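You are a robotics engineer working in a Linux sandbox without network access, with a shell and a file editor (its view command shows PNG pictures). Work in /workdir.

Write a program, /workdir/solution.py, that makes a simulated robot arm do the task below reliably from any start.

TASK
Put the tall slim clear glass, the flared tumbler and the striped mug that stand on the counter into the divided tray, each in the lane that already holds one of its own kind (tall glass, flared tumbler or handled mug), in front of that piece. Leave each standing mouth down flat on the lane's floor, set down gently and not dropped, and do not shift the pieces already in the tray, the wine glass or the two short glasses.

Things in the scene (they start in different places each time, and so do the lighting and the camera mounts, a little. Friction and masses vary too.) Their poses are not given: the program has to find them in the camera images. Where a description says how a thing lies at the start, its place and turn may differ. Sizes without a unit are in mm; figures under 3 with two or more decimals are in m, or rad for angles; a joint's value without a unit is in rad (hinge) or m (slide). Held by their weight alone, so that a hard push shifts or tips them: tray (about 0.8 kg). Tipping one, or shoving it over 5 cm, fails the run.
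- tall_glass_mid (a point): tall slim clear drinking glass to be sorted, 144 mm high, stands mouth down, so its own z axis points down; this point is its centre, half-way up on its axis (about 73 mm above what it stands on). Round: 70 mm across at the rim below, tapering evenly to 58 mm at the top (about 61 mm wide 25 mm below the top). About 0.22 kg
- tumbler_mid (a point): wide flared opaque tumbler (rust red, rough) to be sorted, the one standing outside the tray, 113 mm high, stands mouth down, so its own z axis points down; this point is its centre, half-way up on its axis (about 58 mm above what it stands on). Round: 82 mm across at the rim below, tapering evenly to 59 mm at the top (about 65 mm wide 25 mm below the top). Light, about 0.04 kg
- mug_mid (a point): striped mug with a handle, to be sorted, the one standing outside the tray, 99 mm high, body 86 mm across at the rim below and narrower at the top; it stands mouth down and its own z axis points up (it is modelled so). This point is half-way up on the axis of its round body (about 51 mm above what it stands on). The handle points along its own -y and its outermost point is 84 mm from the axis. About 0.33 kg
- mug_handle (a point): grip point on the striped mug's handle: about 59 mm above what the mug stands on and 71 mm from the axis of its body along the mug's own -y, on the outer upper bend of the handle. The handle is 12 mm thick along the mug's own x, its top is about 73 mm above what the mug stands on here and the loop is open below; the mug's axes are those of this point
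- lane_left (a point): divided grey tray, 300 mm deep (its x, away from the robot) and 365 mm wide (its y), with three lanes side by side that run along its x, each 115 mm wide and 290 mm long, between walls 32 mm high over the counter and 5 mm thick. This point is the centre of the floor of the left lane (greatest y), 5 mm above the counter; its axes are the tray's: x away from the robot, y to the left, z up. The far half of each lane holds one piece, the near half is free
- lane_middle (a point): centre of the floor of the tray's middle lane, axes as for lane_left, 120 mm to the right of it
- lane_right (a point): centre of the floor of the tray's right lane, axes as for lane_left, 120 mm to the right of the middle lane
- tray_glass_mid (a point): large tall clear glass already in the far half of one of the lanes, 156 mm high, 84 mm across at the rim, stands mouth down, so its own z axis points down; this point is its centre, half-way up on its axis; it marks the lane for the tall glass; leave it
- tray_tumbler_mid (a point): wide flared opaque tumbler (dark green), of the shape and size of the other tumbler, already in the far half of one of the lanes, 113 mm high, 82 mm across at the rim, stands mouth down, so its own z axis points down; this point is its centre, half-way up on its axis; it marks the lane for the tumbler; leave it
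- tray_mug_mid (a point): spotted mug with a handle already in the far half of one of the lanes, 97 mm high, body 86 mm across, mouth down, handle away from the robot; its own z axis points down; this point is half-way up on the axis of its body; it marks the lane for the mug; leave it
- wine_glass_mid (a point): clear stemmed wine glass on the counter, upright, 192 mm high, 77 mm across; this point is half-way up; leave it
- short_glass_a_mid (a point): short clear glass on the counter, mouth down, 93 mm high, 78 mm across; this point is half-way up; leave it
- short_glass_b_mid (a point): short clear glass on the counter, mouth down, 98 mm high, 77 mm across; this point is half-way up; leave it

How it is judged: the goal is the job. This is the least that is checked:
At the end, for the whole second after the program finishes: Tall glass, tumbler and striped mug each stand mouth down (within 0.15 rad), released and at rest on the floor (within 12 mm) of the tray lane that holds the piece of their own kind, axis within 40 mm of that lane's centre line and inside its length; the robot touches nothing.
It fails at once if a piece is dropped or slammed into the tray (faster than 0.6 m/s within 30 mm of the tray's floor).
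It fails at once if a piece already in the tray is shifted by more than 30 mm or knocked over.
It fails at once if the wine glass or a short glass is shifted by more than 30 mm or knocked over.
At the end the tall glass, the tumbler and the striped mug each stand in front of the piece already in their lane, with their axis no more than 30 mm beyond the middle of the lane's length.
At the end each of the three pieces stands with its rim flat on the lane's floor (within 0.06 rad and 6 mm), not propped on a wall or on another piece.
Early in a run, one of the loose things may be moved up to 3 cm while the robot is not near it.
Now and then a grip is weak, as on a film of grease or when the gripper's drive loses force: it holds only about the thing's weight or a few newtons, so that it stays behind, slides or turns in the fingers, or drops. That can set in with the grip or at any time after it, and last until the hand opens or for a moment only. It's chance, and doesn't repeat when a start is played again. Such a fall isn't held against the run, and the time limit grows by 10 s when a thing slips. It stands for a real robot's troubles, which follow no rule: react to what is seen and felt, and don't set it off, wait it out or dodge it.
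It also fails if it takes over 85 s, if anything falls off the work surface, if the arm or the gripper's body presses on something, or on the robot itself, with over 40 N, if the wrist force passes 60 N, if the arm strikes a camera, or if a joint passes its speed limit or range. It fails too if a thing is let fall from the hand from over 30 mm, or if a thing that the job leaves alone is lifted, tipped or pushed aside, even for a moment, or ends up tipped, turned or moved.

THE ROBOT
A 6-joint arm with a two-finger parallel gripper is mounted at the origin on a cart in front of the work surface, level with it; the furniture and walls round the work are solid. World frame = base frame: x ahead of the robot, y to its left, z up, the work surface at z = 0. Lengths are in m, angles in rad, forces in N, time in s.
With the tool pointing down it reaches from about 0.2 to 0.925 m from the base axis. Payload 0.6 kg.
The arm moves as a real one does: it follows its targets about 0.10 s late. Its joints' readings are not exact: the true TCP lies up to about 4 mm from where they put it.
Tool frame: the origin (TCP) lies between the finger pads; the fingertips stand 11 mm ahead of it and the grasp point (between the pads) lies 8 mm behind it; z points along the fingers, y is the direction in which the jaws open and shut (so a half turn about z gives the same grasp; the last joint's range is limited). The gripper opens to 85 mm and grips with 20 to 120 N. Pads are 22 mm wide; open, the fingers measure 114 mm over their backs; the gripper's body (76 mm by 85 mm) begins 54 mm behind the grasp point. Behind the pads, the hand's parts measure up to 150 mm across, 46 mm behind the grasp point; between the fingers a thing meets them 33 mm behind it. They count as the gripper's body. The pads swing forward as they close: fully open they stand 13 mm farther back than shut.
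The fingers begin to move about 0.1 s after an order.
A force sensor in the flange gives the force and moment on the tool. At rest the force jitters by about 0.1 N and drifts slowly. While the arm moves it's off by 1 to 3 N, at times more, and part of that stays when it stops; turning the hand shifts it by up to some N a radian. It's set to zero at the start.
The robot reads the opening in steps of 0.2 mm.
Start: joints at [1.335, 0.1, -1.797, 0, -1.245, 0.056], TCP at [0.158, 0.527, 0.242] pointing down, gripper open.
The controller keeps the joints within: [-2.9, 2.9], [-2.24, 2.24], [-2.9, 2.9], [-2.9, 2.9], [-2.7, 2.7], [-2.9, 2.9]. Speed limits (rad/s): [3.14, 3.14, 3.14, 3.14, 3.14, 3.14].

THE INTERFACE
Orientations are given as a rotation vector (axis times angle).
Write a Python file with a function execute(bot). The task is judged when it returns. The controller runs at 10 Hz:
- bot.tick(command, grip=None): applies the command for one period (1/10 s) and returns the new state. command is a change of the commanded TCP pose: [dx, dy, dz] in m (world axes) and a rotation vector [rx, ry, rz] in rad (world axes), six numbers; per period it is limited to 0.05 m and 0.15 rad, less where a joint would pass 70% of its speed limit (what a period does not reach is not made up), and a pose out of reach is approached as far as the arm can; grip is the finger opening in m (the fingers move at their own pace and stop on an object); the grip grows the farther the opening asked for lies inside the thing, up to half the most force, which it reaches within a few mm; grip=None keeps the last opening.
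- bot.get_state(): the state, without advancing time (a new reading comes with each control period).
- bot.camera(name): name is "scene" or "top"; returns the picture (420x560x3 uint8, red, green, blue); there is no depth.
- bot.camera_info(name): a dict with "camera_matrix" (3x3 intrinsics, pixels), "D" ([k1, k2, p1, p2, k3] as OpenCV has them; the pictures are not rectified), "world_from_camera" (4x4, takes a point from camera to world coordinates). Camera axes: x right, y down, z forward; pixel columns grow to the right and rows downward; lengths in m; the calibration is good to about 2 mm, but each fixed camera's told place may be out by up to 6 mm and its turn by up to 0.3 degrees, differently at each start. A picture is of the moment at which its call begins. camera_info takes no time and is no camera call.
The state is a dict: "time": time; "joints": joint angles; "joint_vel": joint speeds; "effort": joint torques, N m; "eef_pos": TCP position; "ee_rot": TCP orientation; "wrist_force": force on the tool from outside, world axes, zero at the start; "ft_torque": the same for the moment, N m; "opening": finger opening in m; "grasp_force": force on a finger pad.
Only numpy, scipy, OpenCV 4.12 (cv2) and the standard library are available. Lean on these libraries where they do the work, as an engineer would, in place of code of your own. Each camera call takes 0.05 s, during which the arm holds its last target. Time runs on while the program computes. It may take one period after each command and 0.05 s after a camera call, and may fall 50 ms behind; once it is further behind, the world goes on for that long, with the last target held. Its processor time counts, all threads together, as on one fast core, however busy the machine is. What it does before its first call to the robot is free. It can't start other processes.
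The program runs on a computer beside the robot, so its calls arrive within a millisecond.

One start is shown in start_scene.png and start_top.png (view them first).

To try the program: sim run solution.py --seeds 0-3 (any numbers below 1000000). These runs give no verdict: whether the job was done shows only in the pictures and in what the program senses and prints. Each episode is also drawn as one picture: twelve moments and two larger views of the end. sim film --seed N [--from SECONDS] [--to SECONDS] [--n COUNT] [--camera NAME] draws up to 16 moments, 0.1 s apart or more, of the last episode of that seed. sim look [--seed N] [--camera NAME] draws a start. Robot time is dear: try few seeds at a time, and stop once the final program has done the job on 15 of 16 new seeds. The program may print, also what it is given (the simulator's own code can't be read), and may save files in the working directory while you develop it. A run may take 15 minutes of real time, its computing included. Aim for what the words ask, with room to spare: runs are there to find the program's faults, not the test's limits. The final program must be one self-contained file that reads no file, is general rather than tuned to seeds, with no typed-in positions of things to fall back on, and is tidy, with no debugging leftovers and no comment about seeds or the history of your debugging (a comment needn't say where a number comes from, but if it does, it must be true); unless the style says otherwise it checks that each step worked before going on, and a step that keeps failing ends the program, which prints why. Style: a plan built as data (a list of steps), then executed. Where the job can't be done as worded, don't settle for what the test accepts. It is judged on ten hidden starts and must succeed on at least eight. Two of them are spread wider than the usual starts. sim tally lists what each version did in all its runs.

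View /workdir/start_scene.png

View /workdir/start_top.png

```bash
cd /workdir; ls -la; sim --help; sim run --help; sim look --help; sim film --help; nproc; python3 -V
```

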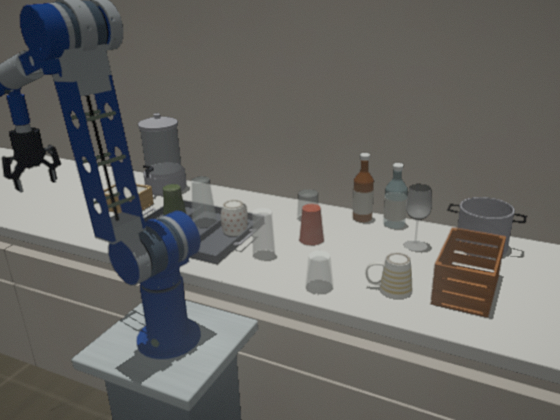

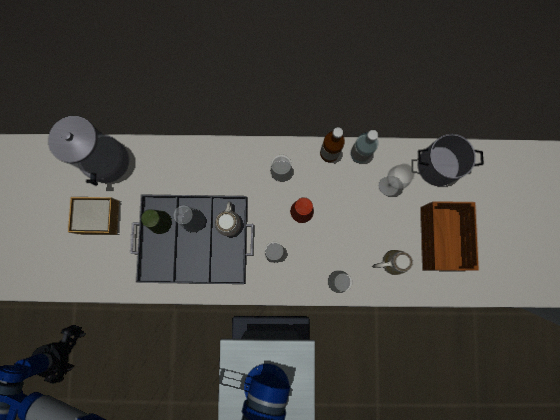

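```text
total 656
drwxr-xr-x  3 agent agent   4096 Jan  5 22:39 .
drwxr-xr-x 23 root  root    4096 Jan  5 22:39 ..
drwxr-xr-x  2 agent agent   4096 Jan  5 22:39 pics
-rw-r--r--  1 agent agent 311675 Jan  1  1970 start_scene.png
-rw-r--r--  1 agent agent 342560 Jan  1  1970 start_top.png
usage: sim [-h] {run,look,film,tally} ...

positional arguments:
  {run,look,film,tally}

options:
  -h, --help            show this help message and exit
usage: sim run [-h] [--seeds SEEDS] [--film] program

positional arguments:
  program

options:
  -h, --help     show this help message and exit
  --seeds SEEDS
  --film
usage: sim look [-h] [--seed SEED] [--camera CAMERA]

options:
  -h, --help       show this help message and exit
  --seed SEED
  --camera CAMERA
usage: sim film [-h] [--seed SEED] [--from START] [--to STOP] [--n N]
                [--camera CAMERA]

options:
  -h, --help       show this help message and exit
  --seed SEED
  --from START
  --to STOP
  --n N
  --camera CAMERA
4
Python 3.13.15
```

```bash
cd /workdir; ls pics; for s in 0 1 2 3; do sim look --seed $s; done; ls pics; sim tally; python3 -c "import cv2,scipy,numpy;print(cv2.__version__,scipy.__version__,numpy.__version__)"; pip list 2>/dev/null
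```

```text
picture: /workdir/pics/look_1.png
picture: /workdir/pics/look_2.png
picture: /workdir/pics/look_3.png
picture: /workdir/pics/look_4.png
look_1.png
look_2.png
look_3.png
look_4.png
no runs yet
4.12.0 1.16.1 2.3.5
```

View /workdir/pics/look_1.png

```bash
cd /workdir; file pics/*; time sim look --seed 0 --camera top; file pics/*
```

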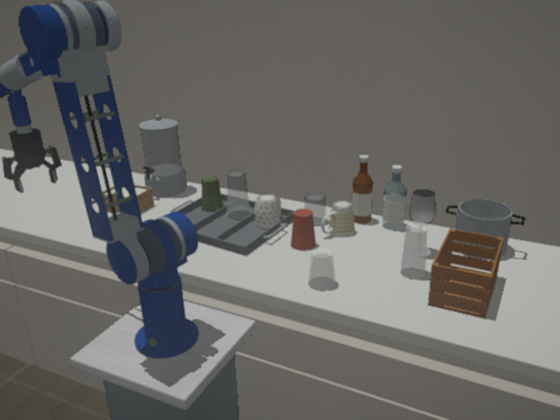

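```text
picture: /workdir/pics/look_5.png
bash: file: command not found

real	0m1.202s
user	0m0.042s
sys	0m0.000s
bash: file: command not found
```

```bash
cd /workdir; mkdir -p data dev; cat > dev/capture.py <<'E'
import numpy as np, os, pickle
def execute(bot):
    d={'state':bot.get_state()}
    for n in ('scene','top'):
        d[n]=[bot.camera(n) for _ in range(4)]
        d[n+'_info']=bot.camera_info(n)
    import hashlib
    h=hashlib.md5(np.asarray(d['top_info']['world_from_camera']).tobytes()).hexdigest()[:6]
    pickle.dump(d,open('cap_%s.pkl'%h,'wb'))
    print(h,d['state'],d['scene_info'],d['top_info'],bot.get_state()['time'])
E
time sim run dev/capture.py --seeds 0-1; ls . pics
```

```text
seed 0: ran (1.7 s)
  peaks (forces smoothed over 0.04 s; joint_speed as a share of its limit): {'wrist_N': 0.02, 'joint_speed': 0.0}
  printed:
    ed65e0 {'time': 0.0, 'joints': array([ 1.33538986e+00,  9.98073577e-02, -1.79841119e+00,  6.47165262e-05,
           -1.24474198e+00,  5.63728011e-02]), 'joint_vel': array([ 2.21390067e-04, -3.60960547e-04, -1.21574126e-03, -5.72831642e-04,
           -6.84322471e-05, -5.31178078e-04]), 'effort': array([ 5.84184118e-03, -1.91474162e+01,  1.39970527e+01, -4.48742502e-01,
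            1.53986593e-02,  3.70688084e-03]), 'eef_pos': array([0.15803998, 0.52615297, 0.24164603]), 'ee_rot': array([ 2.52013314e+00,  1.87438444e+00, -1.71033825e-03]), 'wrist_force': array([0., 0., 0.]), 'ft_torque': array([-3.88565022e-05, -5.46723400e-04,  3.30718670e-04]), 'grasp_force': 0.0, 'opening': 0.085358} {'camera_matrix': array([[549.53848145,   0.        , 284.01213725],
           [  0.        , 549.53848145, 218.98660521],
           [  0.        ,   0.        ,   1.        ]]), 'D': array([0.06627641, 0.        , 0.        , 0.        , 0.        ]), 'world_from_camera': array([[ 0.44076047, -0.40014029,  0.80350355, -0.8276007 ],
           [-0.89713423, -0.1667841 ,  0.40906387, -0.74827871],
           [-0.02967132, -0.90114972, -0.43249138,  0.82347759],
           [ 0.        ,  0.        ,  0.        ,  1.        ]])} {'camera_matrix': array([[415.26785057,   0.        , 280.40096935],
           [  0.        , 415.26785057, 213.58088333],
           [  0.        ,   0.        ,   1.        ]]), 'D': array([-0.03265698,  0.        ,  0.        ,  0.        ,  0.        ]), 'world_from_camera': array([[ 0.00263029, -0.98952233,  0.14435594,  0.37886184],
           [-0.99999444, -0.00289879, -0.00164969, -0.01396816],
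           [ 0.00205086, -0.1443508 , -0.98952445,  1.40708291],
           [ 0.        ,  0.        ,  0.        ,  1.        ]])} 0.4
seed 1: ran (1.7 s)
  peaks (forces smoothed over 0.04 s; joint_speed as a share of its limit): {'wrist_N': 0.02, 'joint_speed': 0.0}
  printed:
    a8402d {'time': 0.0, 'joints': array([ 1.33540245e+00,  9.98188959e-02, -1.79842875e+00,  5.21845351e-05,
           -1.24473843e+00,  5.64061024e-02]), 'joint_vel': array([-4.13484939e-04,  8.65820545e-05, -1.08033337e-03, -2.28944073e-04,
            1.69822672e-03,  2.69888383e-04]), 'effort': array([ 7.84751404e-03, -1.91595445e+01,  1.40016304e+01, -4.47368959e-01,
            2.56191218e-02,  8.62023081e-03]), 'eef_pos': array([0.15803508, 0.52614736, 0.24163137]), 'ee_rot': array([ 2.52012830e+00,  1.87434818e+00, -1.72912598e-03]), 'wrist_force': array([0., 0., 0.]), 'ft_torque': array([0.00633684, 0.00422431, 0.00238779]), 'grasp_force': 0.0, 'opening': 0.085358} {'camera_matrix': array([[549.53848145,   0.        , 284.01213725],
           [  0.        , 549.53848145, 218.98660521],
           [  0.        ,   0.        ,   1.        ]]), 'D': array([0.06627641, 0.        , 0.        , 0.        , 0.        ]), 'world_from_camera': array([[ 0.45310365, -0.38466857,  0.80419349, -0.8114296 ],
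           [-0.89144745, -0.19115834,  0.41082836, -0.72989387],
           [-0.00430446, -0.90304406, -0.42952636,  0.82614674],
           [ 0.        ,  0.        ,  0.        ,  1.        ]])} {'camera_matrix': array([[415.26785057,   0.        , 280.40096935],
           [  0.        , 415.26785057, 213.58088333],
           [  0.        ,   0.        ,   1.        ]]), 'D': array([-0.03265698,  0.        ,  0.        ,  0.        ,  0.        ]), 'world_from_camera': array([[-0.01918356, -0.99254962,  0.12032138,  0.37863807],
           [-0.99980727,  0.01854175, -0.00645148, -0.02465876],
           [ 0.00417244, -0.12042195, -0.99271403,  1.40259916],
           [ 0.        ,  0.        ,  0.        ,  1.        ]])} 0.4
2 run
.:
cap_a8402d.pkl
cap_ed65e0.pkl
data
dev
pics
start_scene.png
start_top.png

pics:
look_1.png
look_2.png
look_3.png
look_4.png
look_5.png

real	0m5.469s
user	0m0.031s
sys	0m0.023s
```

```bash
cd /workdir; mv cap_ed65e0.pkl data/0.pkl; mv cap_a8402d.pkl data/1.pkl
cat > dev/capture.py <<'E'
import numpy as np, pickle
def execute(bot):
    d={'state':bot.get_state()}
    for n in ('scene','top'):
        d[n]=[bot.camera(n) for _ in range(3)]
        d[n+'_info']=bot.camera_info(n)
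    pickle.dump(d,open('cap.pkl','wb'))
E
cat > dev/v.py <<'E'
import pickle,cv2,numpy as np,sys
s=sys.argv[1]
d=pickle.load(open(f'data/{s}.pkl','rb'))
o=[]
for n,b in (('top',(110,320,110,490)),('scene',(140,330,130,510))):
    a=np.array(d[n],np.float32); print(a.std(0,ddof=1).mean())
    a=a.mean(0)[b[0]:b[1],b[2]:b[3],::-1]
    o.append(cv2.resize(np.clip(a*1.4,0,255),None,fx=4,fy=4,interpolation=cv2.INTER_CUBIC))
cv2.imwrite('v.png',np.vstack(o))
E
python3 dev/v.py 0
for s in $(seq 2 25); do sim look --seed $s --camera top >/dev/null; done
python3 -c "
import cv2,numpy as np
I=[cv2.imread(f'pics/look_{i}.png')[105:320,50:510] for i in range(6,30)]
cv2.imwrite('m.png',np.clip(np.vstack([np.hstack(I[i:i+4]) for i in range(0,24,4)])*1.3,0,255))"
```

View /workdir/v.png

View /workdir/m.png

```text
1.728172
0.9944223
[ WARN:0@0.145] global loadsave.cpp:1063 imwrite_ Unsupported depth image for selected encoder is fallbacked to CV_8U.
[ WARN:0@0.238] global loadsave.cpp:1063 imwrite_ Unsupported depth image for selected encoder is fallbacked to CV_8U.
```

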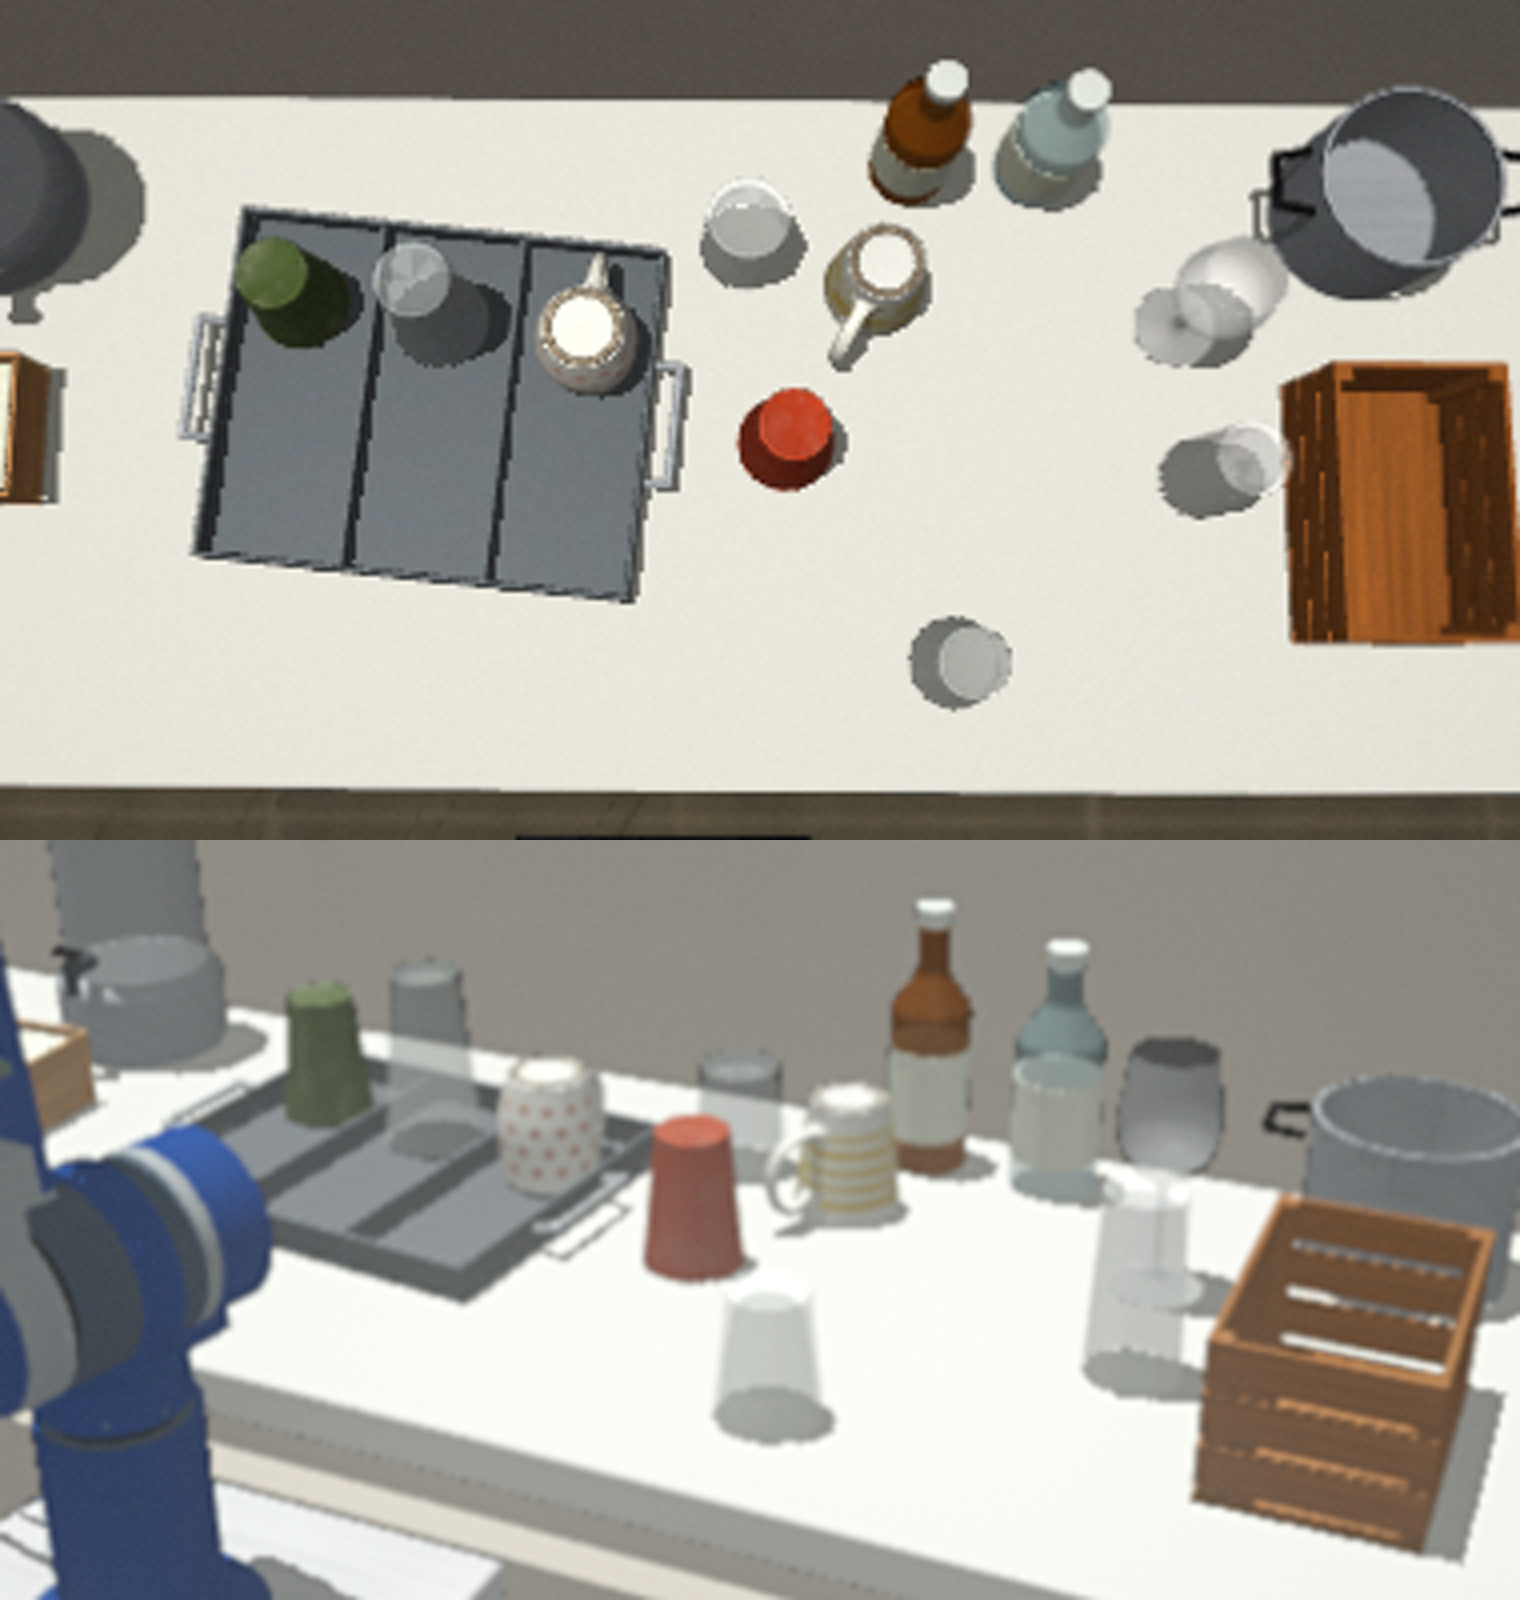

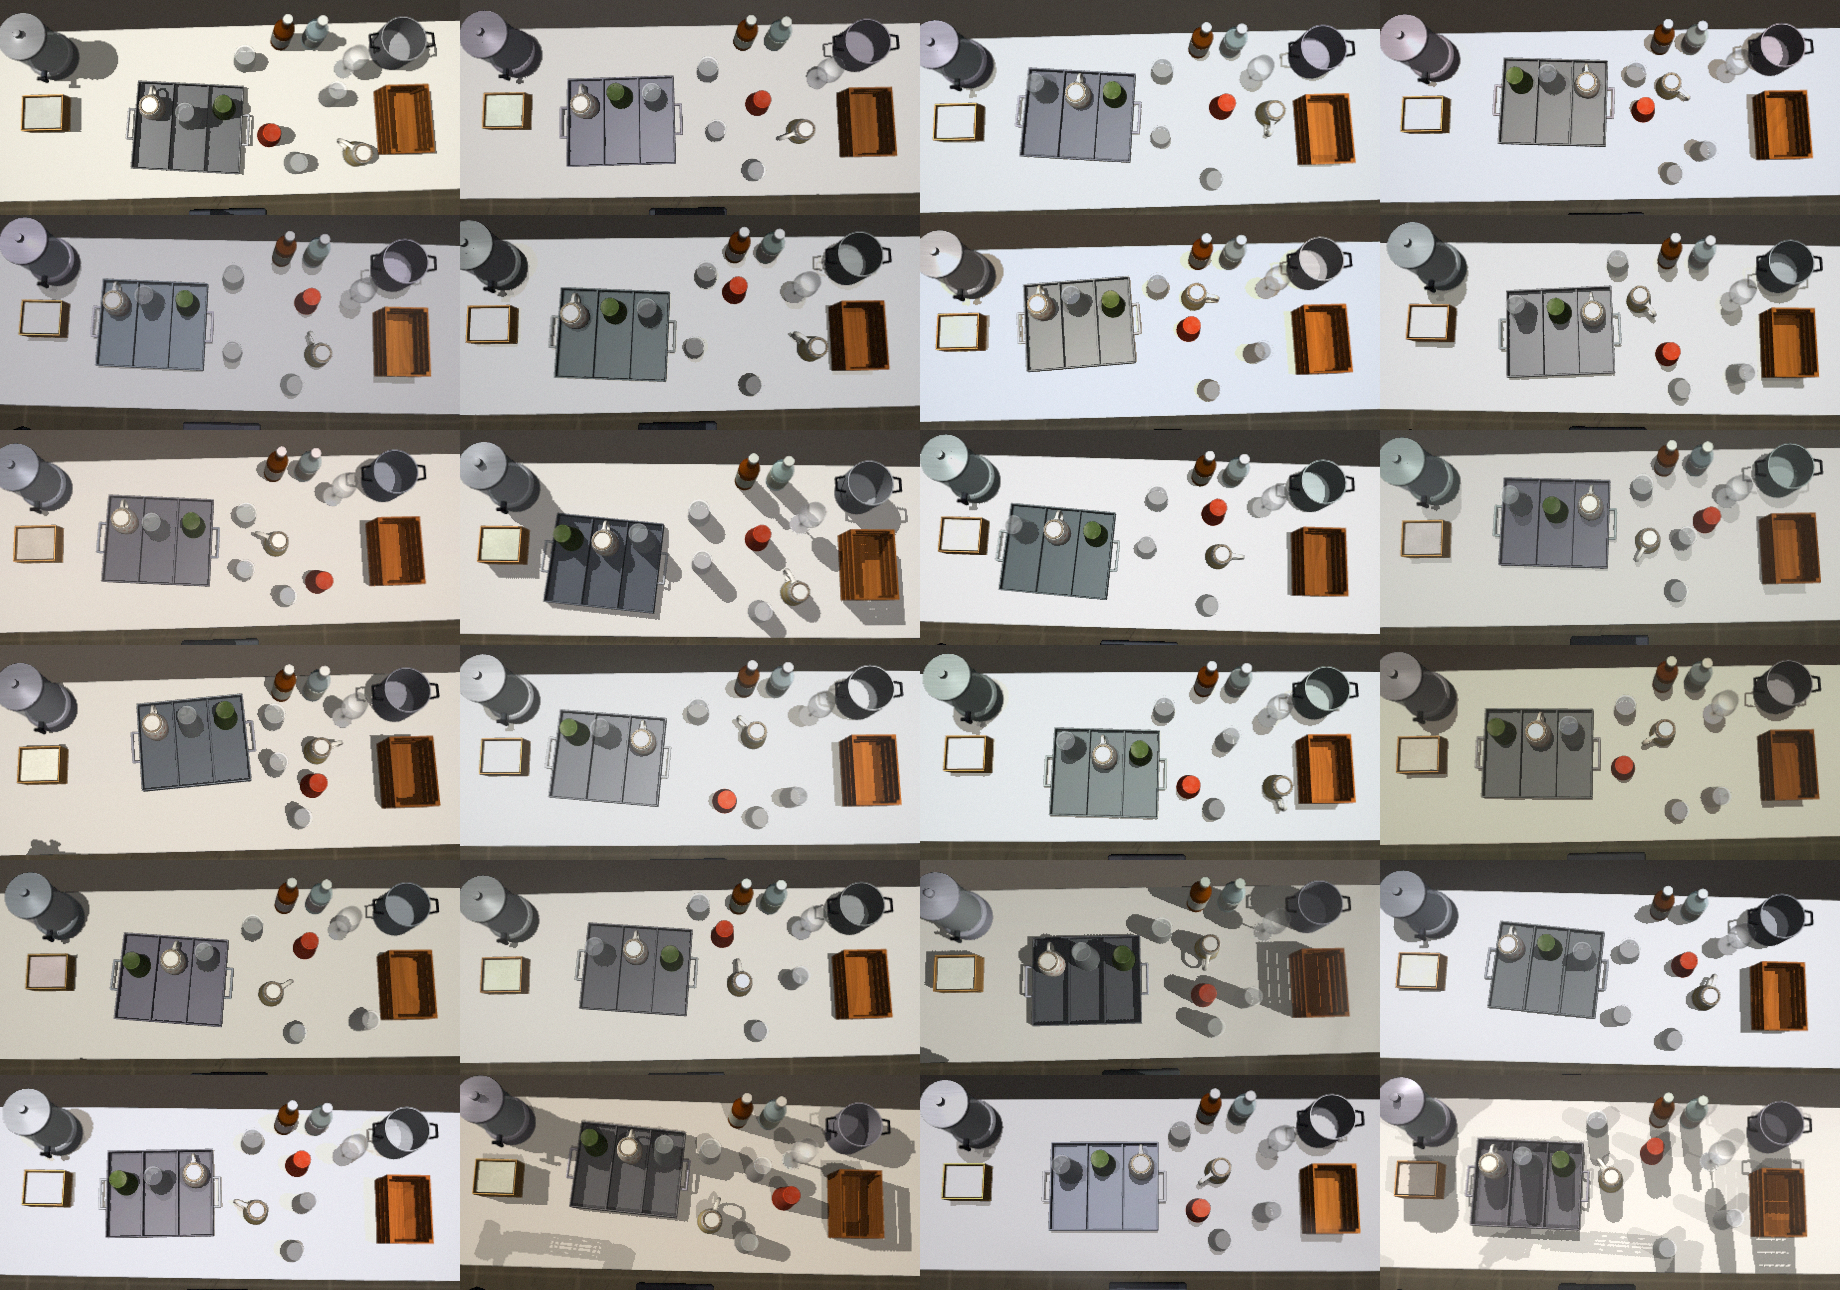

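```bash
cd /workdir; for s in $(seq 2 39); do sim run dev/capture.py --seeds $s >/dev/null; mv cap.pkl data/$s.pkl; done; ls data | wc -l; python3 dev/v.py 25 2>/dev/null; sed -i 's/a\*1.4/a*230\/np.percentile(a,97)/' dev/v.py;python3 dev/v.py 25 2>/dev/null; cp v.png v1.png;  python3 dev/v.py 23 2>/dev/null
```

View /workdir/v1.png

View /workdir/v.png

```text
40
1.6078122
1.0763899
1.6078122
1.0763899
1.7200238
0.968212
```

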